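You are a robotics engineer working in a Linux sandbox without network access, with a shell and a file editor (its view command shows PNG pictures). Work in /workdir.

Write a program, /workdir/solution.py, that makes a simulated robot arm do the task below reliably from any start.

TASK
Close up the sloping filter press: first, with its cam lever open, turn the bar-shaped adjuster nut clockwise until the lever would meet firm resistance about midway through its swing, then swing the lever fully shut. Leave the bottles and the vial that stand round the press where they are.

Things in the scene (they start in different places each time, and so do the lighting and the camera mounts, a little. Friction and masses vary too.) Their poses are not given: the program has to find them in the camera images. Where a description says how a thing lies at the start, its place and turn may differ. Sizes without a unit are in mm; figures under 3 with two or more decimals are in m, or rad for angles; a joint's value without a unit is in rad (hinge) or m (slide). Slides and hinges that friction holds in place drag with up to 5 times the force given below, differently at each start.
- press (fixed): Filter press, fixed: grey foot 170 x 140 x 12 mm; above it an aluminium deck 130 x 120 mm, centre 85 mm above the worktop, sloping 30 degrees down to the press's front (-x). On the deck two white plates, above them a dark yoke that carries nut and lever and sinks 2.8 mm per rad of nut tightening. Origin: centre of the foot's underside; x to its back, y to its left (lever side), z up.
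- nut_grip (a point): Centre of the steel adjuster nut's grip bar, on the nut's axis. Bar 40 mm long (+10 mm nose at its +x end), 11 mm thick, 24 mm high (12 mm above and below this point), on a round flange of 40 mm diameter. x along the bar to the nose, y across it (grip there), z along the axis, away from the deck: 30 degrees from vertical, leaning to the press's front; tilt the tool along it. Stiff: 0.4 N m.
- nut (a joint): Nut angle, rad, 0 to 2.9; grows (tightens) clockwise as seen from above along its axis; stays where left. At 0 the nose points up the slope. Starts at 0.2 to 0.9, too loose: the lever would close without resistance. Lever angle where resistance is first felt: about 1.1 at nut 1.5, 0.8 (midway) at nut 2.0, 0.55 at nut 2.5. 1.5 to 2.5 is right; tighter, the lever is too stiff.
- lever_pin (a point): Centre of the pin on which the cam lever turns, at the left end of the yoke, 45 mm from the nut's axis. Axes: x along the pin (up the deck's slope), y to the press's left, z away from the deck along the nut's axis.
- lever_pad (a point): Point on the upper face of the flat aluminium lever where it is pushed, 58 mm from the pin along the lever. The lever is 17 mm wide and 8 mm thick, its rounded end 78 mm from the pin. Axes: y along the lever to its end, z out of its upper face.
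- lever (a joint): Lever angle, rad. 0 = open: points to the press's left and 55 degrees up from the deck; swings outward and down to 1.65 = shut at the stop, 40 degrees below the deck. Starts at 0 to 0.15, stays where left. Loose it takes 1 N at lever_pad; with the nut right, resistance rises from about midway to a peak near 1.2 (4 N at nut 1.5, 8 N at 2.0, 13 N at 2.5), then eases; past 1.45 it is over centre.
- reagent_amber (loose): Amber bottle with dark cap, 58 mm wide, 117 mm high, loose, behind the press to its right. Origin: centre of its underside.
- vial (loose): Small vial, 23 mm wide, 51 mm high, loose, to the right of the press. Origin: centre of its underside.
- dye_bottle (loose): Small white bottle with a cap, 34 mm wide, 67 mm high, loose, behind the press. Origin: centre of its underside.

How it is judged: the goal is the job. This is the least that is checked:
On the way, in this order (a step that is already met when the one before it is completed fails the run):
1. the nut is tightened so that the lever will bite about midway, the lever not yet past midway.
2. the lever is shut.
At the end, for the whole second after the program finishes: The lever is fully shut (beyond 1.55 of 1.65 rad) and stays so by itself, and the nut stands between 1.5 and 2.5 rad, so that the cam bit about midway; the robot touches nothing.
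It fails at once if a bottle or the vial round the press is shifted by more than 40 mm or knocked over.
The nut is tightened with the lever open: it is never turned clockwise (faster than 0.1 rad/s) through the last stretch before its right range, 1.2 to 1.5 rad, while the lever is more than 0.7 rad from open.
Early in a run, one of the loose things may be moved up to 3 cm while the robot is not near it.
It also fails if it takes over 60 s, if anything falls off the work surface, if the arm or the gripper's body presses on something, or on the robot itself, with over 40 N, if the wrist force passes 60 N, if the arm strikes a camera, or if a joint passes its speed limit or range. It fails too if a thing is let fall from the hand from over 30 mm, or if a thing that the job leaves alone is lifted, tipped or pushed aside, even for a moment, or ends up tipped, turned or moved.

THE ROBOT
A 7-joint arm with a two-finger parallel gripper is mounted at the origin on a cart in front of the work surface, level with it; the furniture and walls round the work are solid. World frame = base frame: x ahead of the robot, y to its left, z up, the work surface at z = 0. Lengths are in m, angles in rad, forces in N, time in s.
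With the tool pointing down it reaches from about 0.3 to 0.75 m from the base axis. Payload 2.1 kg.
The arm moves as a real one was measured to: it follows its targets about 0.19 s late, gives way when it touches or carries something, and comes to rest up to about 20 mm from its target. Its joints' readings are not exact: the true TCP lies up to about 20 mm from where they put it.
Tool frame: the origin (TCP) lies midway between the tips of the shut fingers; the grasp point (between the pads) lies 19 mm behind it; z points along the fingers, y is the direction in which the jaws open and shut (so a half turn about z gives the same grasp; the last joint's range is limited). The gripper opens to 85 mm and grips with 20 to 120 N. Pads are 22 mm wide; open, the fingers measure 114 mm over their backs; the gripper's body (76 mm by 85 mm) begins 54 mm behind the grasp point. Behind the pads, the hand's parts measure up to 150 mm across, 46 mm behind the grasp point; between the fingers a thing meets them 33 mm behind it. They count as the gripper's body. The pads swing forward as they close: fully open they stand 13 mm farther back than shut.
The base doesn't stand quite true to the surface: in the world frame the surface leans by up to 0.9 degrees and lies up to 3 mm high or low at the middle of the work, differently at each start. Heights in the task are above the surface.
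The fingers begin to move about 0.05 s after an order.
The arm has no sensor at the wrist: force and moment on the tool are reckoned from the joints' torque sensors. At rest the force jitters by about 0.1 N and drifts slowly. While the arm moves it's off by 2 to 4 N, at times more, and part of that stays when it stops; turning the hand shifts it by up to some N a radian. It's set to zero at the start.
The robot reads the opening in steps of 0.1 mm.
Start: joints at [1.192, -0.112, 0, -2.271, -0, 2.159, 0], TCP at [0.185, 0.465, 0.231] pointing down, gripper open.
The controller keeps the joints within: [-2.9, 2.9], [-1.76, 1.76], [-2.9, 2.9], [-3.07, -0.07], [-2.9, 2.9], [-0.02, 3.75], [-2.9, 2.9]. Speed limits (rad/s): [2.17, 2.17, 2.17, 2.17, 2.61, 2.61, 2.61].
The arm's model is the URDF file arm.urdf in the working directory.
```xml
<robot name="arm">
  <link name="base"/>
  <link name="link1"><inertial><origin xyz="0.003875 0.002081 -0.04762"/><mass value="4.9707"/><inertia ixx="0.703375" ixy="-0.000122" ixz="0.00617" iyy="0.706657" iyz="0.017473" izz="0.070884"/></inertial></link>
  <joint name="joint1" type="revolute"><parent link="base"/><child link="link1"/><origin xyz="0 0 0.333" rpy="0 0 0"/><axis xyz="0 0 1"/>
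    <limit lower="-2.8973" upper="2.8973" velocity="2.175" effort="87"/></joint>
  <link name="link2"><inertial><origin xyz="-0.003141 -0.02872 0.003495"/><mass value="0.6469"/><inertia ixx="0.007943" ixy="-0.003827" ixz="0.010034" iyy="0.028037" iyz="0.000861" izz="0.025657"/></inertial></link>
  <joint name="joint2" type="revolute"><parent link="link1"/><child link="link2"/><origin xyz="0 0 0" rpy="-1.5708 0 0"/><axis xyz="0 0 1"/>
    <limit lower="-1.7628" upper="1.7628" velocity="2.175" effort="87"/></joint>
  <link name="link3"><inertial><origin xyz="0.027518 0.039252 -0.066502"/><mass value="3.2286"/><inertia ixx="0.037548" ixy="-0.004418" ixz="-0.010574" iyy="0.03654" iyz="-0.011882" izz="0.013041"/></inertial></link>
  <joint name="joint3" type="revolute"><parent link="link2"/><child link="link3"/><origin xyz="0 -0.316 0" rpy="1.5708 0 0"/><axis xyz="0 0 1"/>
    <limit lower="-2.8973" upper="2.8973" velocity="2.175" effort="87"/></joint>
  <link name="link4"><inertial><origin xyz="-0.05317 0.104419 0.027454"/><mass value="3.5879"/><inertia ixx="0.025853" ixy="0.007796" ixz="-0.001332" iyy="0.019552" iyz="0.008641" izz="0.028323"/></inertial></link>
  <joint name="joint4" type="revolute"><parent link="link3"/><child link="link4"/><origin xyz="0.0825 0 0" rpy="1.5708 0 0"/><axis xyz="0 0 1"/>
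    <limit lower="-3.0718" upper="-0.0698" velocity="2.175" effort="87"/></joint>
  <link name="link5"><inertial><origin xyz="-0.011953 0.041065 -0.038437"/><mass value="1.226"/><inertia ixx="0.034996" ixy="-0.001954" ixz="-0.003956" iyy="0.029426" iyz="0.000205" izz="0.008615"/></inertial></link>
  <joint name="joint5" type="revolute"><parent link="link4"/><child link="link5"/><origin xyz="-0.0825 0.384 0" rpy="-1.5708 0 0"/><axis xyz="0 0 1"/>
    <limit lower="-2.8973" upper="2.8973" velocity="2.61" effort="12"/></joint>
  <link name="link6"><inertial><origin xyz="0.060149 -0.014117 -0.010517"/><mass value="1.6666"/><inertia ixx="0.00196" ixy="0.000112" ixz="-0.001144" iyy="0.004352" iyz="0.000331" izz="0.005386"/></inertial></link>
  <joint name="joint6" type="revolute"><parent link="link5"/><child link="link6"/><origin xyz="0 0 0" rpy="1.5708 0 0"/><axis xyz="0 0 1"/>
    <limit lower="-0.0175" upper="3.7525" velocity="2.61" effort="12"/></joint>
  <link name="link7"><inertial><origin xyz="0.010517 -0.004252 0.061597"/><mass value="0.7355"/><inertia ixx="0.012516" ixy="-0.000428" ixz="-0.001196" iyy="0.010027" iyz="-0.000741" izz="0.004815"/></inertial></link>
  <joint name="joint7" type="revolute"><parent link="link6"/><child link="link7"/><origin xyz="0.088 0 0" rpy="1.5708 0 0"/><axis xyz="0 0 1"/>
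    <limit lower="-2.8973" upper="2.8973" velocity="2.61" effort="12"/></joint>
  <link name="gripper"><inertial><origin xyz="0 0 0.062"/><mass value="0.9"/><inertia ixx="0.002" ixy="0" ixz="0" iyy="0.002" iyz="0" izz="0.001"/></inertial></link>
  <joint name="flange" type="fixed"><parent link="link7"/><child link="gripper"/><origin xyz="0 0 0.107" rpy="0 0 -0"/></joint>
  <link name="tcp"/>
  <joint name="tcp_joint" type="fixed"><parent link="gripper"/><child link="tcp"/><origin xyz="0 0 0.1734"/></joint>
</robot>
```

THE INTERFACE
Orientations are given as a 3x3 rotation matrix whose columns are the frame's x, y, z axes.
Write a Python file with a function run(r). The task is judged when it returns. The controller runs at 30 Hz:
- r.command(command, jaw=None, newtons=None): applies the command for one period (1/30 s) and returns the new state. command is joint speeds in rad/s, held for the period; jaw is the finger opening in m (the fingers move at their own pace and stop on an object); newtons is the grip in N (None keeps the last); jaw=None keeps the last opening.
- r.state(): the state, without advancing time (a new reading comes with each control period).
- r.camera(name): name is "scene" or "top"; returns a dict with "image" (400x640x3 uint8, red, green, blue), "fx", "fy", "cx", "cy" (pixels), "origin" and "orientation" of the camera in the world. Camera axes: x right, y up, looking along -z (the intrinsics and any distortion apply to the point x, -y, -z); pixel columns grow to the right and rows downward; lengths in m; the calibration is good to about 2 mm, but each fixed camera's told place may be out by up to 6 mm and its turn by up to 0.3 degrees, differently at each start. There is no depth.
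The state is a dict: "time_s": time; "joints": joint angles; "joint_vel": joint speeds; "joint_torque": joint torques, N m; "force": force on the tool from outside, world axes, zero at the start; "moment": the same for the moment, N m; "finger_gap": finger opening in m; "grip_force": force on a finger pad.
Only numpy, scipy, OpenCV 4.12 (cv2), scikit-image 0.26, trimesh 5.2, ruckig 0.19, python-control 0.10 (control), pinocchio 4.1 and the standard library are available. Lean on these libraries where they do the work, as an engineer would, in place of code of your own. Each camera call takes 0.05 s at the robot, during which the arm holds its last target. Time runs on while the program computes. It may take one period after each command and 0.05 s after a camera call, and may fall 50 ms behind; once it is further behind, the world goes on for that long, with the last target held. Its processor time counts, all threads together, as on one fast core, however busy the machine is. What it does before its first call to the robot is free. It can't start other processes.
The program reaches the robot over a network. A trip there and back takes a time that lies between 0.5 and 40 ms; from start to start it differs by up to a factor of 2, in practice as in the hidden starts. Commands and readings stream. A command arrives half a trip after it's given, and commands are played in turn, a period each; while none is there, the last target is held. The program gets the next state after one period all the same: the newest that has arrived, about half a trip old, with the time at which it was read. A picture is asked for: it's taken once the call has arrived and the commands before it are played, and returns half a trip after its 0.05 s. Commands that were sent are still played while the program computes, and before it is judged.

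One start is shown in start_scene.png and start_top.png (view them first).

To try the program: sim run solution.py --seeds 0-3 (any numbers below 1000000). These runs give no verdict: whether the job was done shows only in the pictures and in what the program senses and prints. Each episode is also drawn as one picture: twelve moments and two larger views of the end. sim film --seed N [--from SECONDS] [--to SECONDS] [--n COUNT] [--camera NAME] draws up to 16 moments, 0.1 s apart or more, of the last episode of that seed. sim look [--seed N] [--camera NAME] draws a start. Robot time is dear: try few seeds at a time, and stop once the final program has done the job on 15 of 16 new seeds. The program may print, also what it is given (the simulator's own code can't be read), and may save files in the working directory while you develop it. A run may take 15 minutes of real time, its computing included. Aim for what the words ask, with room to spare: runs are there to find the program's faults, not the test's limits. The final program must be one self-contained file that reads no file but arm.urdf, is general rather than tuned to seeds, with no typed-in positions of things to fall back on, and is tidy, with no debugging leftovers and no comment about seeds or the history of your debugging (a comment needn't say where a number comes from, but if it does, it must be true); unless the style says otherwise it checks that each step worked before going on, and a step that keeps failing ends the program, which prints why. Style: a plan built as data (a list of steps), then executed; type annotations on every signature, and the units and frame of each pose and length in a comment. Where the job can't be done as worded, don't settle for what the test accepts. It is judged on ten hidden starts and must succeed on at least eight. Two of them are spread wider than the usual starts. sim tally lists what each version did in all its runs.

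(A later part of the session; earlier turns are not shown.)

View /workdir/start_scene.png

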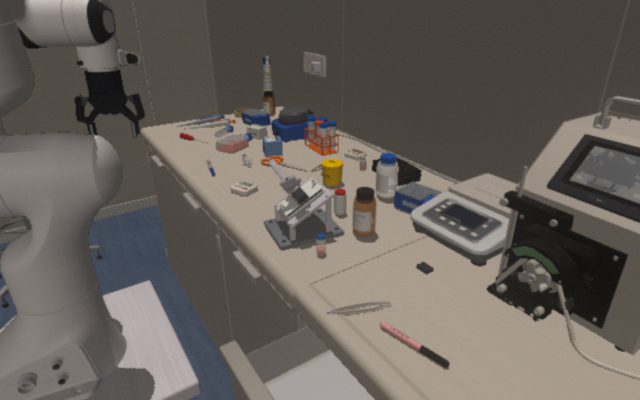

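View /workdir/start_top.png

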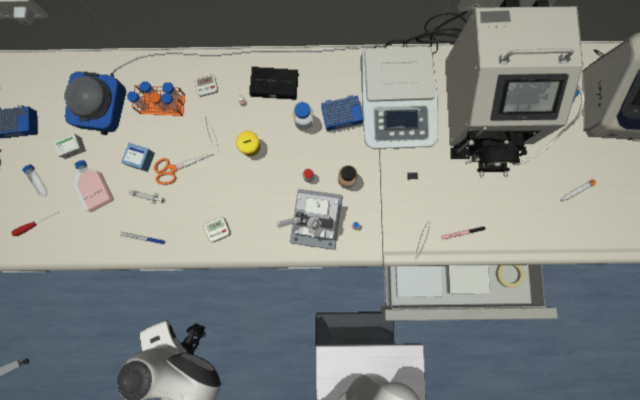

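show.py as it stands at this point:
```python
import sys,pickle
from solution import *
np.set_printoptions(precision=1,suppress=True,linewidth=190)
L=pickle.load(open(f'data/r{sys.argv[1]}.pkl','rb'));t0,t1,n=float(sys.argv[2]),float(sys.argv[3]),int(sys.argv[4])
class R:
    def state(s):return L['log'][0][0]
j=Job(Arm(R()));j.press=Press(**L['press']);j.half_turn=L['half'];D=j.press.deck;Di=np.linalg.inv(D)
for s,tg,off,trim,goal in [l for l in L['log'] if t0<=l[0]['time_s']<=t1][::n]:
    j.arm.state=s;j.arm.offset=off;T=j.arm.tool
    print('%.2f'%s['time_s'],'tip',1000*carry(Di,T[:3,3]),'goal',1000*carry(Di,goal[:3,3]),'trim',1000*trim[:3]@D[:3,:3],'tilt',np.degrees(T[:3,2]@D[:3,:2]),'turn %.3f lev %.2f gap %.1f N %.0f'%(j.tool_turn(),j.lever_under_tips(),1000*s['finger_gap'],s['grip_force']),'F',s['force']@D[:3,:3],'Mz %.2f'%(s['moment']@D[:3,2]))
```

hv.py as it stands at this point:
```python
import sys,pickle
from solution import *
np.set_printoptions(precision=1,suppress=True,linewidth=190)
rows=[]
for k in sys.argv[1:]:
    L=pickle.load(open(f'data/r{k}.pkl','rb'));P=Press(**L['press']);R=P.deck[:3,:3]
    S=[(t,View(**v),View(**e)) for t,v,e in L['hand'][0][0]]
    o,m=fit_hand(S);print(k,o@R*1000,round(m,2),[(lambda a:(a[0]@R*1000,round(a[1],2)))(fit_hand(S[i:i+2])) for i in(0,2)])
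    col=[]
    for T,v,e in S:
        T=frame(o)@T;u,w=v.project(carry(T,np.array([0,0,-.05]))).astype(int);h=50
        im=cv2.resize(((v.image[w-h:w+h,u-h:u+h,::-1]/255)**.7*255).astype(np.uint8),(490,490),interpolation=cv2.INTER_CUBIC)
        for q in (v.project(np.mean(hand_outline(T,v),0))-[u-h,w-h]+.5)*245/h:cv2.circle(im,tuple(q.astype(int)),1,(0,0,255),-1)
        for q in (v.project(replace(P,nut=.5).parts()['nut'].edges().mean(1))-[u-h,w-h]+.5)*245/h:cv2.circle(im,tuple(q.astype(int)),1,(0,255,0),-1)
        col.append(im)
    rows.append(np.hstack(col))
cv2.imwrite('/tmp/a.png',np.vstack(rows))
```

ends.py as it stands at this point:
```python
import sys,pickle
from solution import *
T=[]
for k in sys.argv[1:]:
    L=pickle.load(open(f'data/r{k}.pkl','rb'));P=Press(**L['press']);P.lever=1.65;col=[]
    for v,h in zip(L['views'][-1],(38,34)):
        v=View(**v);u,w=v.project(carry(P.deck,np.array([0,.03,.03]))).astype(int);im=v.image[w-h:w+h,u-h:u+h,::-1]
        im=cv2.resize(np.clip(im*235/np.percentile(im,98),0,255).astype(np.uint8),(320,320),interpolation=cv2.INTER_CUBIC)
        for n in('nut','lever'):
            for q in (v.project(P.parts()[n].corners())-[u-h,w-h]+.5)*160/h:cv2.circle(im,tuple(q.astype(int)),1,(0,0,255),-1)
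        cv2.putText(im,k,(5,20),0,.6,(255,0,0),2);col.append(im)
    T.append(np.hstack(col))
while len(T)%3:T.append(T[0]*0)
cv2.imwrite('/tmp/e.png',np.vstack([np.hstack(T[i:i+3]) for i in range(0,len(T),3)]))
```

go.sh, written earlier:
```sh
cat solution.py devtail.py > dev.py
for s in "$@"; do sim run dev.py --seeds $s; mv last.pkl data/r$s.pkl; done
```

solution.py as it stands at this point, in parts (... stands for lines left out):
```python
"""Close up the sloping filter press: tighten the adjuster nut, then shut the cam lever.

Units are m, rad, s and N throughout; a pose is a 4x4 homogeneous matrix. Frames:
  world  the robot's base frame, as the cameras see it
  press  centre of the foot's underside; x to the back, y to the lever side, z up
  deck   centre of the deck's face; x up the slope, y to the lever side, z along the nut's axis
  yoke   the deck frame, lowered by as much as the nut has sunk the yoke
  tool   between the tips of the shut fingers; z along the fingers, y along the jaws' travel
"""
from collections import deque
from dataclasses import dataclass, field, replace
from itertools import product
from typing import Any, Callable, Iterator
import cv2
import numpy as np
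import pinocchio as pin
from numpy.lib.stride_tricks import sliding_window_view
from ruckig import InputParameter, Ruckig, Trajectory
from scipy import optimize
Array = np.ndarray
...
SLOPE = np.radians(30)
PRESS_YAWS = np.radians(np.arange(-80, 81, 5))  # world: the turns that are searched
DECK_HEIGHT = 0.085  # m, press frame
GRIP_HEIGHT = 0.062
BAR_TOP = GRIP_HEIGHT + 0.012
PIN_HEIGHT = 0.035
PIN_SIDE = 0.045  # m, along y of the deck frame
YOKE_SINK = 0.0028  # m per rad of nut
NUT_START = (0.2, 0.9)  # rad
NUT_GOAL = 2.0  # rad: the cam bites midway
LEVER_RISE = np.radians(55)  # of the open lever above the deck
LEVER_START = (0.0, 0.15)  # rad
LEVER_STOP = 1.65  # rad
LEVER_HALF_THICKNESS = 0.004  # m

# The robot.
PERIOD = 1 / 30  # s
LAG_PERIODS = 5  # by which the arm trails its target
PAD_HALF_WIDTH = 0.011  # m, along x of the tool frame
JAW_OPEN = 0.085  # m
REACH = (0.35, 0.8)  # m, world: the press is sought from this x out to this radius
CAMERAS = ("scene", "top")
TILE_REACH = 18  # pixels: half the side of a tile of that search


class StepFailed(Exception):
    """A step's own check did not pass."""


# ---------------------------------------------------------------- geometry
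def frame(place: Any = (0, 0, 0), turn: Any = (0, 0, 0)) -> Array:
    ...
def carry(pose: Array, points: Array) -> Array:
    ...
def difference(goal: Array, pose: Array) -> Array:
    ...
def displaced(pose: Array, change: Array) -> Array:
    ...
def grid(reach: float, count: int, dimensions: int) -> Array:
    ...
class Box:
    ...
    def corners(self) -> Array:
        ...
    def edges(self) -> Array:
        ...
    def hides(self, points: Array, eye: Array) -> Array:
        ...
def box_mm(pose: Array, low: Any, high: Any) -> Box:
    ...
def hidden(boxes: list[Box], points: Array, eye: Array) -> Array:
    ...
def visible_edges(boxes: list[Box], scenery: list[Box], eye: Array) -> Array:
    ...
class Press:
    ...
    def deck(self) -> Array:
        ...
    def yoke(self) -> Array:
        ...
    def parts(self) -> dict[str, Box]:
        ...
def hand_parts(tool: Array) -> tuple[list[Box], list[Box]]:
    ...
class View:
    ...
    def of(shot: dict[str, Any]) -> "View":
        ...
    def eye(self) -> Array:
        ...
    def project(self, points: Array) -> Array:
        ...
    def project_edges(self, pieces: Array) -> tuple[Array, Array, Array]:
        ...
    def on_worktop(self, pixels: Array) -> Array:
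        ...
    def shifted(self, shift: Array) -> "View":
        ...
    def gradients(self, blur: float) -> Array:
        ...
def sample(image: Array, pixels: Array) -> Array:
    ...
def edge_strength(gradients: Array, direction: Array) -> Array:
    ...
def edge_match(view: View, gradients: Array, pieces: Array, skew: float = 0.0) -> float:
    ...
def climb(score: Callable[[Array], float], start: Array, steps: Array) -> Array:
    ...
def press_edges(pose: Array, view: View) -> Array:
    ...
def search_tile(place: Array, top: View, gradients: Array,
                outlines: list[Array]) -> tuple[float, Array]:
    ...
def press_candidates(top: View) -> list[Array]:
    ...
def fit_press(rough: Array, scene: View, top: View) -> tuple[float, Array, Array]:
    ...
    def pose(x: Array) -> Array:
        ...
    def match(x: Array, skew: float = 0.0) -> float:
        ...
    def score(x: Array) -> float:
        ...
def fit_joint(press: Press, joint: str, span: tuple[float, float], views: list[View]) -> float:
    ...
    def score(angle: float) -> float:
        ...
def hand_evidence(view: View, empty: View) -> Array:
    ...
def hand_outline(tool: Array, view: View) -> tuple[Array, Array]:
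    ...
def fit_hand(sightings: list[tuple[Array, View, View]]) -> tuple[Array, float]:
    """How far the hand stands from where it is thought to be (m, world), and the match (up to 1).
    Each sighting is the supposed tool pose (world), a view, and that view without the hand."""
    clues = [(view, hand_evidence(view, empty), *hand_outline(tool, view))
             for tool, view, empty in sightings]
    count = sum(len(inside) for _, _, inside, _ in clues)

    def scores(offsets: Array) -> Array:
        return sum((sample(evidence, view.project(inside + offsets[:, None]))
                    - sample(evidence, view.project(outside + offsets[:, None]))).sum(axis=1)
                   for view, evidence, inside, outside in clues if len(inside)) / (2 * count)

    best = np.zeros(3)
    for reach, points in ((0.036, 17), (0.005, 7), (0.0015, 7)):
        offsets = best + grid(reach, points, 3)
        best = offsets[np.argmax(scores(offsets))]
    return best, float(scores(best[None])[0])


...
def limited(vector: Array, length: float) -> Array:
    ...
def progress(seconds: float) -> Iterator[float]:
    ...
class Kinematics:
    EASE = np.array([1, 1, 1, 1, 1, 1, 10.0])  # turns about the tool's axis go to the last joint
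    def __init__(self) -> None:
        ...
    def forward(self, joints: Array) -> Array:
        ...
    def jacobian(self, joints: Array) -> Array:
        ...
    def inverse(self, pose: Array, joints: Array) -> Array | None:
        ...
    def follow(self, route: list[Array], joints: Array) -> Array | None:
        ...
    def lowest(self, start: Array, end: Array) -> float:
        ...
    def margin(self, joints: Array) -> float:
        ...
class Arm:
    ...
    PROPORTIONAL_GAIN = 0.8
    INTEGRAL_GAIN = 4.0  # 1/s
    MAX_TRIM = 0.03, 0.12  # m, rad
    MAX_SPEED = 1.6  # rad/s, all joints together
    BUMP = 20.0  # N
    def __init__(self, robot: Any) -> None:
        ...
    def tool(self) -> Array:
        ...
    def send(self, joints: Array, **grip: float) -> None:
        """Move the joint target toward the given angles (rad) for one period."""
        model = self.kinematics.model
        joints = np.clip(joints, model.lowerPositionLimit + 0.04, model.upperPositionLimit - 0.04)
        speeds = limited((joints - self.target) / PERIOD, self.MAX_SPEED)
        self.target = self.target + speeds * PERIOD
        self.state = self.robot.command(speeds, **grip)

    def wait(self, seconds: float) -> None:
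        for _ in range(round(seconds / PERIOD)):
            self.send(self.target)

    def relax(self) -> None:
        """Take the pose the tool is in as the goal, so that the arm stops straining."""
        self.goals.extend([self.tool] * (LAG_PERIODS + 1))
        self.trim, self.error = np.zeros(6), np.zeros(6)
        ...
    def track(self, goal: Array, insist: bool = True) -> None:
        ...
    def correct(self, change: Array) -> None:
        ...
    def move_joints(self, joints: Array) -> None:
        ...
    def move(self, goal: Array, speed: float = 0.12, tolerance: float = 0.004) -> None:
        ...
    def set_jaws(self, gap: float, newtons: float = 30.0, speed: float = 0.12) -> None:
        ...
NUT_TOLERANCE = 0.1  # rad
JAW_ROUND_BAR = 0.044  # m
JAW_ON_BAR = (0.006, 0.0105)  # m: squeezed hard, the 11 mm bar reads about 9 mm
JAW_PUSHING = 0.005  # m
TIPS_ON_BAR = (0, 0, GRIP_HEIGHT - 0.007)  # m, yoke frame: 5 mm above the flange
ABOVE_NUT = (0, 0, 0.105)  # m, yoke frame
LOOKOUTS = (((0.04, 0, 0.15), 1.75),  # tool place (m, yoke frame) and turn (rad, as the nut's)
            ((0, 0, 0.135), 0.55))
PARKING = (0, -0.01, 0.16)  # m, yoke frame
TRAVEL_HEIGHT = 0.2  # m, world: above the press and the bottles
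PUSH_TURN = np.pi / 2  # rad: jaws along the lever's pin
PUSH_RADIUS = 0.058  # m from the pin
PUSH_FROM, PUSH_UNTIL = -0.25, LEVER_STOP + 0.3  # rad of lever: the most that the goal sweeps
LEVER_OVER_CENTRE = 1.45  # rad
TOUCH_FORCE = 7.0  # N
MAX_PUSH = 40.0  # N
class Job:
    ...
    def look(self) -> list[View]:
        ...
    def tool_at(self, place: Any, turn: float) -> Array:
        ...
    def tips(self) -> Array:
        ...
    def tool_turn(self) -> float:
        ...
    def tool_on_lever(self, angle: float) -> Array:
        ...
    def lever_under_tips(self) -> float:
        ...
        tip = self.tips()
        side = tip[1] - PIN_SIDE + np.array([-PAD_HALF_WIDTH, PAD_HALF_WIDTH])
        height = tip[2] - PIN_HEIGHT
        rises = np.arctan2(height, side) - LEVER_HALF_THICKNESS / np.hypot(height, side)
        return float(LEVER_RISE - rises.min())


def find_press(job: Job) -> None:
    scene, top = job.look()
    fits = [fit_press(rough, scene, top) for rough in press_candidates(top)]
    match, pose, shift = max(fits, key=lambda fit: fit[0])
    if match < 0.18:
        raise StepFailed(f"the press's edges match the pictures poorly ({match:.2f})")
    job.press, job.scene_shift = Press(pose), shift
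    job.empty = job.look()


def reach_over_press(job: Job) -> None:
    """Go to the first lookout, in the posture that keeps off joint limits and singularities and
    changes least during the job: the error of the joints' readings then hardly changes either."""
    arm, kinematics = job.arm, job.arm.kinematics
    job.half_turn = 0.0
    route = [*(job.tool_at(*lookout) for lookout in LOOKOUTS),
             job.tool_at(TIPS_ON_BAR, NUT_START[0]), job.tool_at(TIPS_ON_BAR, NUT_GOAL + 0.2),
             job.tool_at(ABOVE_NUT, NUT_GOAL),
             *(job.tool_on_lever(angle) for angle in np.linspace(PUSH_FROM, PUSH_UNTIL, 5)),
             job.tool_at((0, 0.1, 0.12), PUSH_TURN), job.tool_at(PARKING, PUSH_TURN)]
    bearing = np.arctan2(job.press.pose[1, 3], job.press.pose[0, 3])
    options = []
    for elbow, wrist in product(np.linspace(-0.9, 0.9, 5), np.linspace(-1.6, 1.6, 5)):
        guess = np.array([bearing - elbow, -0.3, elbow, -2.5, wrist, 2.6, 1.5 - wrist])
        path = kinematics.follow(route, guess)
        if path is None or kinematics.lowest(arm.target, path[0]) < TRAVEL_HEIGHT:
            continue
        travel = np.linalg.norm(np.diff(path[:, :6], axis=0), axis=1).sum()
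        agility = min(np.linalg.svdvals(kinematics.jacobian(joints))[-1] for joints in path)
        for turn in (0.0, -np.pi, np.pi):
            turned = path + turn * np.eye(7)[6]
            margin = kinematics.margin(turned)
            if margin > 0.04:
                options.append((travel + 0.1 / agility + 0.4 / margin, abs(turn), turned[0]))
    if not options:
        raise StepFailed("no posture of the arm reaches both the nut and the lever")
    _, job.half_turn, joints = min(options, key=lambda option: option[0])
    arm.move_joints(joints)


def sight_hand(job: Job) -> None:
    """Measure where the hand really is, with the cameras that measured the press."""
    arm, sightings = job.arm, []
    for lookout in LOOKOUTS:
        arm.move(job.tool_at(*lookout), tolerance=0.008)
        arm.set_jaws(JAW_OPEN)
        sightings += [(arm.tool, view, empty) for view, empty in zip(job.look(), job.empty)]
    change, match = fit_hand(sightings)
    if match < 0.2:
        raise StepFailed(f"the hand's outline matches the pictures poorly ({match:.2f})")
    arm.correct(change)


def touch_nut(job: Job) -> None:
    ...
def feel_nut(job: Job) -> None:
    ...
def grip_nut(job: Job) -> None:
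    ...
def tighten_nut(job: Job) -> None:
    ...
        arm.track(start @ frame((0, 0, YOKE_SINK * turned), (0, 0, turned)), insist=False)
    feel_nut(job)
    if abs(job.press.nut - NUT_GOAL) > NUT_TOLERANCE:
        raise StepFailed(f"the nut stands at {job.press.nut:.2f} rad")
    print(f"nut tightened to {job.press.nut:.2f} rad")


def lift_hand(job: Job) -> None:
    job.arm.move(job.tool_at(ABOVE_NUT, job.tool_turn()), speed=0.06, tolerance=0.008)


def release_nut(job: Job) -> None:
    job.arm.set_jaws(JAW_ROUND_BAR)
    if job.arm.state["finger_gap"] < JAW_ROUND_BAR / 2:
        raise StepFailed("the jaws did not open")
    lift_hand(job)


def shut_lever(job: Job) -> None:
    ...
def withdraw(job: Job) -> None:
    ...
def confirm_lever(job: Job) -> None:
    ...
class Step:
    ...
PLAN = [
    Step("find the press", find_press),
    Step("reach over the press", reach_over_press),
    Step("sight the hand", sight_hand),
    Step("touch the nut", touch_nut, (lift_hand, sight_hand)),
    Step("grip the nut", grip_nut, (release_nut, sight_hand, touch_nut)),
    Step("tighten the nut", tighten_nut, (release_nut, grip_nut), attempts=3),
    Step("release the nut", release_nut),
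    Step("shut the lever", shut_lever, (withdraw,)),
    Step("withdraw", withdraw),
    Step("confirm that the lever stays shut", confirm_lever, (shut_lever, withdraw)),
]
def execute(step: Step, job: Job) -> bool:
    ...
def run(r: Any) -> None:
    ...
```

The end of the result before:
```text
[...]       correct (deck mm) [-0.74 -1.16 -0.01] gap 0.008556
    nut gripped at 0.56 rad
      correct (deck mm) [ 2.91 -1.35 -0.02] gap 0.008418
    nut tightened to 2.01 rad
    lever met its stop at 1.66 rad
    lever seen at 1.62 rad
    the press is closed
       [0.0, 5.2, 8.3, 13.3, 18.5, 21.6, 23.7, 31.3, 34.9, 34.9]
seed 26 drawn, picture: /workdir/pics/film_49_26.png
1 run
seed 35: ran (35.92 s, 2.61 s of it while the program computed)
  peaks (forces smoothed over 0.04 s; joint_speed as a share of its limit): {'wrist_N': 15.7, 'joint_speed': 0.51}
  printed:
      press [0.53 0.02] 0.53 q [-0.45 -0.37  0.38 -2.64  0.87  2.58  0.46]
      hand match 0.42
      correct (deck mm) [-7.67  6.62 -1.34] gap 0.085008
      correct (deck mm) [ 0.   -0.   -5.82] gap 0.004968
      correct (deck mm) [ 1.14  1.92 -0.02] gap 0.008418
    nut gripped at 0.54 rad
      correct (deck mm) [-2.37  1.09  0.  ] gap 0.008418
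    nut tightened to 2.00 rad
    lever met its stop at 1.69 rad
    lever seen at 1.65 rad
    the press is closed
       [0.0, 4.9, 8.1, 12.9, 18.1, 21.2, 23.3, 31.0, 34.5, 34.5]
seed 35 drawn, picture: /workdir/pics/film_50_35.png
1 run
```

```bash
cd /workdir; python - <<'E'
s=open('solution.py').read()
def rep(a,b):
    global s
    assert s.count(a)==1,a
    s=s.replace(a,b)
rep('''REACH = (0.35, 0.8)  # m, world: the press is sought from this x out to this radius
CAMERAS = ("scene", "top")
TILE_REACH = 18  # pixels: half the side of a tile of that search
''','''
# The cameras.
CAMERAS = ("scene", "top")
REACH = (0.35, 0.8)  # m, world: the press is sought from this x out to this radius
TILE_REACH = 18  # pixels: half the side of a tile of that search
MIN_PRESS_MATCH = 0.18
MIN_HAND_MATCH = 0.2
''')
rep("match < 0.18","match < MIN_PRESS_MATCH");rep("match < 0.2:","match < MIN_HAND_MATCH:")
rep("Units are m, rad, s and N throughout;","Units are m, rad, s and N unless marked mm;")
rep("def find_press(job: Job) -> None:\n",'def find_press(job: Job) -> None:\n    """Fit the press\'s edges to both views, and keep the views as a background for the hand."""\n')
rep("def lift_hand(job: Job) -> None:\n",'def lift_hand(job: Job) -> None:\n    """Rise along the nut\'s axis until the fingers are clear of the bar."""\n')
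rep("def release_nut(job: Job) -> None:\n",'def release_nut(job: Job) -> None:\n    """Let go of the bar and leave it."""\n')
rep("    def wait(self, seconds: float) -> None:\n",'    def wait(self, seconds: float) -> None:\n        """Hold the joint target."""\n')
rep("    route = [*(","    # Tool poses (world) that the job will pass through.\n    route = [*(")
rep("((0.036, 17), (0.005, 7), (0.0015, 7)):","((0.036, 17), (0.005, 7), (0.0015, 7)):  # m each way, coarse to fine")
open('solution.py','w').write(s)
import ast
for n in ast.walk(ast.parse(s)):
    if isinstance(n,ast.FunctionDef):assert n.returns and all(a.annotation or a.arg=='self' for a in n.args.args),n.name
E
sim run solution.py --seeds 1000-1003; sim run solution.py --seeds 1004-1007
```

```text
seed 1000: ran (35.13 s, 3.02 s of it while the program computed)
  peaks (forces smoothed over 0.04 s; joint_speed as a share of its limit): {'wrist_N': 13.58, 'joint_speed': 0.43}
  printed:
    nut gripped at 0.56 rad
    nut tightened to 2.00 rad
    lever met its stop at 1.67 rad
    lever seen at 1.65 rad
    the press is closed
seed 1001: ran (36.79 s, 3.05 s of it while the program computed)
  peaks (forces smoothed over 0.04 s; joint_speed as a share of its limit): {'wrist_N': 16.5, 'joint_speed': 0.51}
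  printed:
    nut gripped at 0.54 rad
    nut tightened to 2.00 rad
    lever met its stop at 1.69 rad
    lever seen at 1.65 rad
    the press is closed
seed 1002: ran (35.83 s, 2.79 s of it while the program computed)
  peaks (forces smoothed over 0.04 s; joint_speed as a share of its limit): {'wrist_N': 19.76, 'joint_speed': 0.44}
  printed:
    nut gripped at 0.54 rad
    nut tightened to 2.01 rad
    lever met its stop at 1.68 rad
    lever seen at 1.62 rad
    the press is closed
seed 1003: ran (27.19 s, 3.15 s of it while the program computed)
  peaks (forces smoothed over 0.04 s; joint_speed as a share of its limit): {'wrist_N': 25.25, 'joint_speed': 0.54}
  printed:
    grip the nut, attempt 1: the hand ran into something
    grip the nut, attempt 2: the hand ran into something
    stopped: could not grip the nut
seed 1000 drawn, picture: /workdir/pics/film_54_1000.png
seed 1001 drawn, picture: /workdir/pics/film_54_1001.png
seed 1002 drawn, picture: /workdir/pics/film_54_1002.png
seed 1003 drawn, picture: /workdir/pics/film_54_1003.png
4 run
seed 1004: ran (36.83 s, 3.18 s of it while the program computed)
  peaks (forces smoothed over 0.04 s; joint_speed as a share of its limit): {'wrist_N': 14.53, 'joint_speed': 0.51}
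  printed:
    nut gripped at 0.54 rad
    nut tightened to 2.00 rad
    lever met its stop at 1.69 rad
    lever seen at 1.65 rad
    the press is closed
seed 1005: ran (35.78 s, 3.3 s of it while the program computed)
  peaks (forces smoothed over 0.04 s; joint_speed as a share of its limit): {'wrist_N': 17.84, 'joint_speed': 0.4}
  printed:
    nut gripped at 0.56 rad
    nut tightened to 2.01 rad
    lever met its stop at 1.65 rad
    lever seen at 1.65 rad
    the press is closed
seed 1006: ran (35.76 s, 3.42 s of it while the program computed)
  peaks (forces smoothed over 0.04 s; joint_speed as a share of its limit): {'wrist_N': 15.76, 'joint_speed': 0.41}
  printed:
    nut gripped at 0.57 rad
    nut tightened to 2.01 rad
    lever met its stop at 1.64 rad
    lever seen at 1.65 rad
    the press is closed
seed 1007: ran (36.16 s, 3.55 s of it while the program computed)
  peaks (forces smoothed over 0.04 s; joint_speed as a share of its limit): {'wrist_N': 14.04, 'joint_speed': 0.4}
  printed:
    nut gripped at 0.55 rad
    nut tightened to 2.00 rad
    lever met its stop at 1.68 rad
    lever seen at 1.45 rad
    the press is closed
seed 1004 drawn, picture: /workdir/pics/film_58_1004.png
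seed 1005 drawn, picture: /workdir/pics/film_58_1005.png
seed 1006 drawn, picture: /workdir/pics/film_58_1006.png
seed 1007 drawn, picture: /workdir/pics/film_58_1007.png
4 run
```

```bash
cd /workdir; bash go.sh 1003 1007; python show.py 1003 8 19 4; python hv.py 1003; python ends.py 1007 1003
```

View /tmp/a.png

View /tmp/e.png

```text
seed 1003: ran (27.19 s, 3.15 s of it while the program computed)
  peaks (forces smoothed over 0.04 s; joint_speed as a share of its limit): {'wrist_N': 25.25, 'joint_speed': 0.54}
  printed:
      press [ 0.55 -0.02] 0.11 q [-0.96 -0.55  0.96 -2.64  1.12  2.61  0.78]
      hand match 0.47
      correct (deck mm) [-6.64  6.67 -2.53] gap 0.085008
      correct (deck mm) [ 0.   -0.   -3.88] gap 0.004968
    grip the nut, attempt 1: the hand ran into something
      hand match 0.47
      correct (deck mm) [-0.23 -0.25  3.99] gap 0.085008
      correct (deck mm) [ 0. -0. -4.] gap 0.004968
    grip the nut, attempt 2: the hand ran into something
    stopped: could not grip the nut
       [0.0, 5.4, 8.6, 13.2, 25.9]
seed 1003 drawn, picture: /workdir/pics/film_59_1003.png
1 run
seed 1007: ran (36.16 s, 3.55 s of it while the program computed)
  peaks (forces smoothed over 0.04 s; joint_speed as a share of its limit): {'wrist_N': 14.04, 'joint_speed': 0.4}
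  printed:
      press [0.58 0.14] -0.06 q [ 0.74 -0.19 -0.48 -2.51 -0.71  2.77 -0.47]
      hand match 0.45
      correct (deck mm) [-9.36 -8.93 -3.61] gap 0.085008
      correct (deck mm) [-0.   -0.   -2.03] gap 0.004968
      correct (deck mm) [-1.94 -3.18 -0.04] gap 0.008418
    nut gripped at 0.55 rad
      correct (deck mm) [ 1.84 -0.85 -0.01] gap 0.008418
    nut tightened to 2.00 rad
    lever met its stop at 1.68 rad
    lever seen at 1.45 rad
    the press is closed
       [0.0, 5.0, 8.2, 13.2, 18.3, 21.4, 23.5, 31.2, 34.8, 34.8]
seed 1007 drawn, picture: /workdir/pics/film_60_1007.png
1 run
8.03 tip [  1.4  -0.6 134.2] goal [  0.4   0.  133.6] trim [-1.7  1.7 -0.9] tilt [-0.  0.] turn 0.611 lev -0.90 gap 85.0 N 0 F [-1.   1.3  1.8] Mz 0.12
8.16 tip [ -0.7   0.1 133. ] goal [  0.    0.  133.5] trim [-0.9  1.6 -0.3] tilt [-0.1  0.1] turn 0.542 lev -0.90 gap 85.0 N 0 F [-2.1 -0.9  0.9] Mz -0.23
8.29 tip [ -0.7   1.  132.8] goal [ -0.    0.  133.5] trim [-0.6  0.5  0.2] tilt [-0.1  0.1] turn 0.526 lev -0.89 gap 85.0 N 0 F [-1.8  0.   1.9] Mz -0.15
8.43 tip [ -0.4   1.  132.9] goal [ -0.    0.  133.5] trim [-0.6 -0.1  0.4] tilt [-0.  0.] turn 0.526 lev -0.89 gap 85.0 N 0 F [-1.5 -0.4  1.4] Mz -0.15
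8.56 tip [ -0.3   1.  132.9] goal [ -0.    0.  133.5] trim [-0.6 -0.1  0.4] tilt [0. 0.] turn 0.527 lev -0.89 gap 85.0 N 0 F [-1.5 -0.5  1.7] Mz -0.16
9.22 tip [ -6.9   7.6 130.4] goal [ -6.6   6.7 130.9] trim [-0.6 -0.1  0.4] tilt [0. 0.] turn 0.528 lev -0.84 gap 83.6 N 0 F [-1.4 -0.9  1.6] Mz -0.19
9.36 tip [ -6.9   7.6 130.4] goal [ -6.6   6.7 130.9] trim [-0.6 -0.1  0.4] tilt [0. 0.] turn 0.528 lev -0.84 gap 68.7 N 0 F [-1.1 -0.9  1.4] Mz -0.18
9.49 tip [ -6.9   7.6 130.4] goal [ -6.6   6.7 130.9] trim [-0.6 -0.1  0.4] tilt [0. 0.] turn 0.528 lev -0.84 gap 53.4 N 0 F [-0.9 -1.2  1.6] Mz -0.20
9.62 tip [ -6.9   7.6 130.4] goal [ -6.6   6.7 130.9] trim [-0.6 -0.1  0.4] tilt [0. 0.] turn 0.528 lev -0.84 gap 38.2 N 0 F [-0.9 -1.5  1.5] Mz -0.22
9.76 tip [ -6.9   7.6 130.4] goal [ -6.6   6.7 130.9] trim [-0.6 -0.1  0.4] tilt [0. 0.] turn 0.528 lev -0.84 gap 22.9 N 0 F [-1.  -1.7  1.5] Mz -0.27
9.89 tip [ -6.9   7.6 130.4] goal [ -6.6   6.7 130.9] trim [-0.6 -0.1  0.4] tilt [0. 0.] turn 0.528 lev -0.84 gap 7.7 N 0 F [-1.  -1.7  1.5] Mz -0.26
10.03 tip [ -6.9   7.6 130.4] goal [ -6.6   6.7 130.9] trim [-0.6 -0.1  0.4] tilt [0. 0.] turn 0.528 lev -0.84 gap 5.0 N 0 F [-0.8 -1.6  1.5] Mz -0.25
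10.16 tip [ -6.9   7.6 130.4] goal [ -6.6   6.6 130.8] trim [-0.6 -0.4  0.5] tilt [0. 0.] turn 0.528 lev -0.84 gap 5.0 N 0 F [-0.8 -1.5  1.5] Mz -0.22
10.29 tip [ -6.9   7.6 130.4] goal [ -6.3   6.4 129.1] trim [-0.5 -0.9  0.8] tilt [0. 0.] turn 0.528 lev -0.84 gap 5.0 N 0 F [-0.7 -1.5  1.5] Mz -0.21
10.43 tip [ -6.8   7.1 130.3] goal [ -5.6   5.6 124.4] trim [-0.2 -1.3 -0.2] tilt [ 0.1 -0. ] turn 0.532 lev -0.84 gap 5.0 N 0 F [-1.1 -0.5  3.3] Mz -0.15
10.56 tip [ -7.5   5.6 128.4] goal [ -4.4   4.4 117.3] trim [ 1.  -1.  -3.6] tilt [ 0.2 -0.3] turn 0.539 lev -0.86 gap 5.0 N 0 F [-0.6  1.2  2. ] Mz 0.08
10.69 tip [-10.5   4.  121.4] goal [ -3.1   3.1 109.5] trim [ 5.9 -0.4 -6.7] tilt [-0.2 -0.9] turn 0.544 lev -0.90 gap 5.0 N 0 F [-1.5  2.4  2.5] Mz 0.19
10.82 tip [ -9.    3.7 111.7] goal [ -1.9   1.9 101.8] trim [10.5 -0.9 -7.2] tilt [-0.4 -0.9] turn 0.552 lev -0.93 gap 5.0 N 0 F [-1.4 -0.1  1.4] Mz -0.12
10.96 tip [ -2.8   2.9 102.7] goal [-0.8  0.8 95.2] trim [ 9.2 -2.1 -6.8] tilt [-0.2 -0.3] turn 0.557 lev -0.98 gap 5.0 N 0 F [-1.8  0.2  1.6] Mz -0.16
11.09 tip [ 0.8 -0.2 94.9] goal [-0.2  0.2 91.5] trim [ 6.  -1.1 -6.3] tilt [0.1 0.2] turn 0.555 lev -1.06 gap 5.0 N 0 F [-1.6  1.5  2. ] Mz 0.04
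11.22 tip [-0.2 -1.7 88.3] goal [-0.   0.  90.5] trim [ 6.2  1.1 -3.5] tilt [0.  0.5] turn 0.559 lev -1.13 gap 5.0 N 0 F [-2.7  1.   2.2] Mz -0.05
11.36 tip [-0.9  0.6 85.3] goal [-0.   0.  90.5] trim [7.7 0.1 0.8] tilt [-0.1  0.8] turn 0.561 lev -1.12 gap 5.0 N 0 F [-2.4  0.5 -0.2] Mz -0.13
11.49 tip [ 1.   1.3 86. ] goal [-0.   0.  90.5] trim [ 6.8 -1.8  3.3] tilt [0.1 0.7] turn 0.556 lev -1.10 gap 5.0 N 0 F [-1.9 -0.   1.6] Mz -0.16
11.62 tip [ 3.1 -0.2 88.1] goal [-0.   0.  90.5] trim [ 4.2 -1.1  3.8] tilt [0.3 0.2] turn 0.552 lev -1.11 gap 5.0 N 0 F [-2.8 -0.3  2.5] Mz -0.26
11.76 tip [ 4.7 -1.4 89.9] goal [-0.   0.  88.6] trim [0.6 0.4 3. ] tilt [ 0.5 -0.1] turn 0.548 lev -1.11 gap 5.0 N 0 F [-1.9  1.3  1.7] Mz -0.01
11.89 tip [ 4.4 -1.6 90. ] goal [-0.   0.  86.7] trim [-2.2  1.5  1.3] tilt [ 0.5 -0.2] turn 0.547 lev -1.11 gap 5.0 N 0 F [-0.9  0.7  1.3] Mz -0.00
12.03 tip [ 1.6 -0.2 88.9] goal [-0.   0.  84.9] trim [-2.2  1.5 -0.5] tilt [ 0.2 -0.1] turn 0.545 lev -1.10 gap 5.0 N 0 F [-2.1 -0.4  1.2] Mz -0.19
12.16 tip [-0.6  2.9 86.9] goal [ 0.  0. 83.] trim [-0.4 -1.5 -1.7] tilt [-0.1  0.1] turn 0.542 lev -1.07 gap 5.0 N 0 F [-1.5 -0.2  0.5] Mz -0.18
12.29 tip [-2.   1.9 84.6] goal [ 0.   0.  81.1] trim [ 1.2 -3.2 -2.4] tilt [-0.1 -0.2] turn 0.545 lev -1.11 gap 5.0 N 0 F [-0.7  0.4 -0.3] Mz -0.03
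12.43 tip [-4.4 -0.4 81.7] goal [ 0.   0.  79.3] trim [ 4.7 -1.6 -2.4] tilt [-0.3 -0.3] turn 0.554 lev -1.16 gap 5.0 N 0 F [-1.7  0.5  1.5] Mz -0.04
12.56 tip [-3.7 -0.6 79.2] goal [-0.   0.  77.4] trim [ 7.4 -0.7 -1.9] tilt [-0.3 -0.1] turn 0.558 lev -1.19 gap 5.0 N 0 F [-3.   0.1  2. ] Mz -0.19
12.69 tip [-0.2  0.3 77.5] goal [-0.   0.  75.5] trim [ 6.  -1.2 -1.8] tilt [-0.  0.] turn 0.556 lev -1.19 gap 5.0 N 0 F [-2.8  1.5  2.2] Mz -0.08
12.82 tip [ 0.9  0.5 76.3] goal [ 0.   0.  73.7] trim [ 4.3 -1.9 -2.2] tilt [ 0.1 -0.1] turn 0.554 lev -1.20 gap 5.0 N 11 F [-7.1  4.6 25.4] Mz -0.30
12.96 tip [ 1.   0.7 76.3] goal [ 1.   0.7 76.3] trim [0. 0. 0.] tilt [ 0.1 -0.4] turn 0.550 lev -1.20 gap 5.0 N 9 F [-6.9  4.4 21.5] Mz -0.10
13.09 tip [ 1.   0.7 76.3] goal [ 1.   0.7 76.3] trim [0. 0. 0.] tilt [ 0.1 -0.6] turn 0.547 lev -1.20 gap 5.0 N 12 F [-7.4  4.8 26.1] Mz -0.18
13.22 tip [ 1.   0.6 72.5] goal [ 1.   0.7 72.5] trim [ 0.   0.1 -0. ] tilt [ 0.2 -0.6] turn 0.546 lev -1.24 gap 5.0 N 9 F [-6.8  5.1 20. ] Mz -0.19
13.36 tip [ 1.   0.7 72.6] goal [ 1.   0.6 72.9] trim [ 0.1  0.  -0.1] tilt [ 0.2 -0.6] turn 0.546 lev -1.24 gap 5.0 N 6 F [-5.   3.8 14.5] Mz -0.13
13.49 tip [ 1.   0.7 72.6] goal [ 0.7  0.4 74.7] trim [0.  0.  0.1] tilt [ 0.1 -0.6] turn 0.546 lev -1.24 gap 5.0 N 6 F [-4.8  3.9 14.6] Mz -0.15
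13.62 tip [ 0.6  0.6 72.7] goal [ 0.3  0.2 76.9] trim [ 0.  -0.2  1.6] tilt [ 0.1 -0.3] turn 0.549 lev -1.24 gap 5.0 N 1 F [-1.3  2.5  3.3] Mz -0.07
13.76 tip [-0.3 -1.1 73.3] goal [ 0.4  0.5 72.8] trim [0. 0. 0.] tilt [-0.1  0.2] turn 0.558 lev -1.26 gap 5.0 N 0 F [-1.5  0.1  0.2] Mz -0.10
13.89 tip [-0.2 -2.9 74. ] goal [ 0.4  0.5 72.8] trim [0. 0. 0.] tilt [-0.1  0.1] turn 0.561 lev -1.28 gap 5.0 N 0 F [-3.1  1.3  0.7] Mz -0.11
14.03 tip [-0.2 -1.8 73.7] goal [ 0.4  0.5 72.8] trim [0. 0. 0.] tilt [-0.1  0.2] turn 0.559 lev -1.26 gap 10.1 N 0 F [-3.2  2.   1.8] Mz -0.01
14.16 tip [-0.2  0.2 73.3] goal [ 0.4  0.5 72.8] trim [0. 0. 0.] tilt [-0.1  0.3] turn 0.555 lev -1.24 gap 25.7 N 0 F [-2.2  1.2  1.1] Mz -0.06
14.29 tip [-0.2  0.7 73.2] goal [ 0.4  0.5 72.8] trim [0. 0. 0.] tilt [-0.1  0.3] turn 0.554 lev -1.23 gap 41.3 N 0 F [-2.7  1.2  0.9] Mz -0.09
14.43 tip [-0.3  0.7 73.2] goal [ 0.4  0.5 72.8] trim [0. 0. 0.] tilt [-0.1  0.3] turn 0.554 lev -1.23 gap 44.0 N 0 F [-3.2  0.8  1. ] Mz -0.16
14.56 tip [-0.2  0.7 73.2] goal [ 0.4  0.5 73. ] trim [ 0.8 -0.3 -0.4] tilt [-0.1  0.3] turn 0.554 lev -1.23 gap 44.0 N 0 F [-3.5  0.3  1.2] Mz -0.25
14.69 tip [ 0.5  0.6 73.2] goal [ 0.4  0.4 74.7] trim [ 0.6 -0.1 -0.7] tilt [-0.  -0.1] turn 0.551 lev -1.23 gap 44.0 N 0 F [-2.3 -0.1  2.3] Mz -0.20
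14.82 tip [ 0.5  1.1 73.1] goal [ 0.4  0.4 79.5] trim [ 0.4 -0.9  0.5] tilt [-0.  -0.1] turn 0.550 lev -1.23 gap 44.0 N 0 F [-1.4 -0.5  1.4] Mz -0.14
14.96 tip [ 1.2 -0.2 74. ] goal [ 0.2  0.3 86.7] trim [-0.  -0.7  5.1] tilt [ 0.1 -0.2] turn 0.550 lev -1.24 gap 44.0 N 0 F [-3.5  1.2  0.6] Mz -0.15
15.09 tip [ 1.7 -1.  78.6] goal [ 0.1  0.1 94.3] trim [-1.5  0.9 11.3] tilt [0.  0.4] turn 0.551 lev -1.20 gap 44.0 N 0 F [-3.2  0.7 -0.1] Mz -0.16
15.22 tip [ 2.  -1.6 88.5] goal [  0.    0.  100.2] trim [-2.5  1.9 14.6] tilt [0.  0.8] turn 0.548 lev -1.12 gap 44.0 N 0 F [-3.  -0.8  0.7] Mz -0.24
15.36 tip [  3.   -0.9 100.4] goal [  0.   0. 103.] trim [-4.6  2.7 12.1] tilt [ 0.3 -0. ] turn 0.550 lev -1.04 gap 44.0 N 0 F [-0.6 -0.1  1. ] Mz -0.01
15.49 tip [  1.9   2.1 108. ] goal [  0.    0.  103.5] trim [-5.9  0.2  6.5] tilt [ 0.4 -0.9] turn 0.547 lev -0.97 gap 44.0 N 0 F [-3.2  1.7  1.3] Mz -0.15
15.62 tip [ -1.2   1.8 109.8] goal [ -0.    0.  103.5] trim [-3.9 -1.5  1.6] tilt [ 0.2 -1.2] turn 0.544 lev -0.96 gap 44.0 N 0 F [-0.6  0.9  0.5] Mz 0.02
15.76 tip [ -4.   -0.3 107.8] goal [  0.    0.  103.5] trim [-0.6 -0.6 -0.4] tilt [-0.1 -0.9] turn 0.555 lev -0.99 gap 44.0 N 0 F [-1.6  2.3  3. ] Mz 0.12
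15.89 tip [ -6.5  -1.4 104.8] goal [  0.4   0.  103.9] trim [4.7 1.2 0.3] tilt [-0.5 -0.4] turn 0.567 lev -1.02 gap 44.0 N 0 F [-1.5 -1.1  1.1] Mz -0.16
16.02 tip [ -3.3   0.2 103.5] goal [  2.4   0.  106.2] trim [6.6 0.8 1.7] tilt [-0.3  0.1] turn 0.572 lev -1.01 gap 44.0 N 0 F [-1.4 -0.3  2.2] Mz -0.14
16.16 tip [  2.3   0.6 104.7] goal [  6.2   0.  110.5] trim [ 4.6 -0.2  3. ] tilt [0.2 0.2] turn 0.599 lev -1.00 gap 44.0 N 0 F [-2.2  0.1  1.8] Mz -0.14
16.29 tip [  5.9  -0.3 106.7] goal [ 11.    0.  115.9] trim [3.9 0.3 5.8] tilt [0.1 0.3] turn 0.710 lev -1.00 gap 44.0 N 0 F [-2.   0.1  1. ] Mz -0.17
16.43 tip [  9.7  -1.  111.3] goal [ 15.9   0.  121.4] trim [5.5 1.  9.4] tilt [-0.2  0.5] turn 0.865 lev -0.99 gap 44.0 N 0 F [-3.4  0.4 -1.4] Mz -0.32
16.56 tip [ 16.4  -2.4 119.2] goal [ 20.9   0.  126.9] trim [ 4.9  3.  10. ] tilt [-0.1  0.2] turn 1.021 lev -0.97 gap 44.0 N 0 F [-2.7 -0.6  0.9] Mz -0.37
16.69 tip [ 22.3  -1.3 127.1] goal [ 25.8   0.  132.4] trim [3.1 3.9 8.5] tilt [ 0.2 -0.1] turn 1.168 lev -0.93 gap 44.0 N 0 F [-2.1  1.8  0.9] Mz -0.24
16.82 tip [ 25.7   1.  133. ] goal [ 30.7   0.  138. ] trim [3.3 2.2 7.6] tilt [ 0.1 -0.3] turn 1.315 lev -0.89 gap 44.0 N 0 F [-1.   1.2  1.4] Mz -0.13
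16.96 tip [ 29.3   0.9 138.2] goal [ 35.3   0.  143.2] trim [5.  1.1 7.6] tilt [-0.  -0.3] turn 1.464 lev -0.88 gap 44.0 N 0 F [-1.3  1.1  1.3] Mz -0.20
17.09 tip [ 34.7  -0.3 143.4] goal [ 38.5   0.  146.8] trim [5.4 1.9 7.5] tilt [ 0.1 -0.1] turn 1.606 lev -0.88 gap 44.0 N 0 F [-4.2 -1.   1.3] Mz -0.62
17.23 tip [ 39.9  -0.5 147.5] goal [ 39.8   0.  148.3] trim [3.8 2.6 7. ] tilt [0.2 0.1] turn 1.715 lev -0.87 gap 44.0 N 0 F [-2.6  1.7  1.6] Mz -0.51
17.36 tip [ 41.8   0.1 149.1] goal [ 40.    0.  148.5] trim [2.  2.3 6.4] tilt [0.2 0.1] turn 1.768 lev -0.86 gap 44.0 N 0 F [-0.7  1.1 -1.4] Mz -0.19
17.49 tip [ 41.9   0.4 149.5] goal [ 40.    0.  148.5] trim [1.2 1.8 5.8] tilt [0.2 0.1] turn 1.774 lev -0.86 gap 44.0 N 0 F [-1.8  1.  -0.1] Mz -0.32
17.62 tip [ 41.8   0.4 149.5] goal [ 40.    0.  148.5] trim [0.6 1.7 5.4] tilt [0.1 0.1] turn 1.772 lev -0.86 gap 45.4 N 0 F [-1.8  1.   0.6] Mz -0.32
17.76 tip [ 41.7   0.3 149.5] goal [ 40.    0.  148.5] trim [0.6 1.7 5.4] tilt [0.1 0. ] turn 1.771 lev -0.86 gap 60.0 N 0 F [-2.4  1.5  1.9] Mz -0.39
17.89 tip [ 41.7   0.3 149.5] goal [ 40.    0.  148.5] trim [0.6 1.7 5.4] tilt [0.1 0. ] turn 1.771 lev -0.86 gap 74.9 N 0 F [-2.1  1.   2.1] Mz -0.36
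18.02 tip [ 41.7   0.3 149.5] goal [ 40.    0.  148.5] trim [0.6 1.7 5.4] tilt [0.1 0. ] turn 1.771 lev -0.86 gap 85.0 N 0 F [-2.2  1.1  1.9] Mz -0.36
18.26 tip [ 41.7   0.3 149.5] goal [ 40.    0.  148.5] trim [0.6 1.7 5.3] tilt [0.1 0. ] turn 1.771 lev -0.86 gap 85.0 N 0 F [-2.2  1.1  2.1] Mz -0.36
18.39 tip [ 41.7   0.3 149.5] goal [ 39.6   0.  148.3] trim [-0.3  1.6  4.7] tilt [0.1 0. ] turn 1.771 lev -0.86 gap 85.0 N 0 F [-2.1  1.2  2.3] Mz -0.36
18.52 tip [ 41.7   0.3 149.5] goal [ 37.6   0.  147.6] trim [-1.4  1.5  4.1] tilt [0.1 0. ] turn 1.760 lev -0.86 gap 85.0 N 0 F [-2.6  0.8  2.2] Mz -0.41
18.66 tip [ 40.8   0.1 149.2] goal [ 33.8   0.  146.1] trim [-3.6  1.4  3. ] tilt [-0.  0.] turn 1.702 lev -0.86 gap 85.0 N 0 F [-2.   0.9  2.3] Mz -0.39
18.79 tip [ 35.7  -1.  147.5] goal [ 29.    0.  144.3] trim [-4.7  2.2  2.1] tilt [-0.4  0. ] turn 1.591 lev -0.88 gap 85.0 N 0 F [-0.4  0.9  1.6] Mz -0.15
18.93 tip [ 28.5  -0.6 144.7] goal [ 24.1   0.  142.5] trim [-3.3  3.   2.3] tilt [-0.6  0.4] turn 1.446 lev -0.88 gap 85.0 N 0 F [-2.2  2.5  1.2] Mz -0.31
1003 [-6.6  6.7 -2.5] 0.47 [(array([-6.5,  5.5, -2. ]), 0.44), (array([-6.7,  8. , -3.3]), 0.52)]
```

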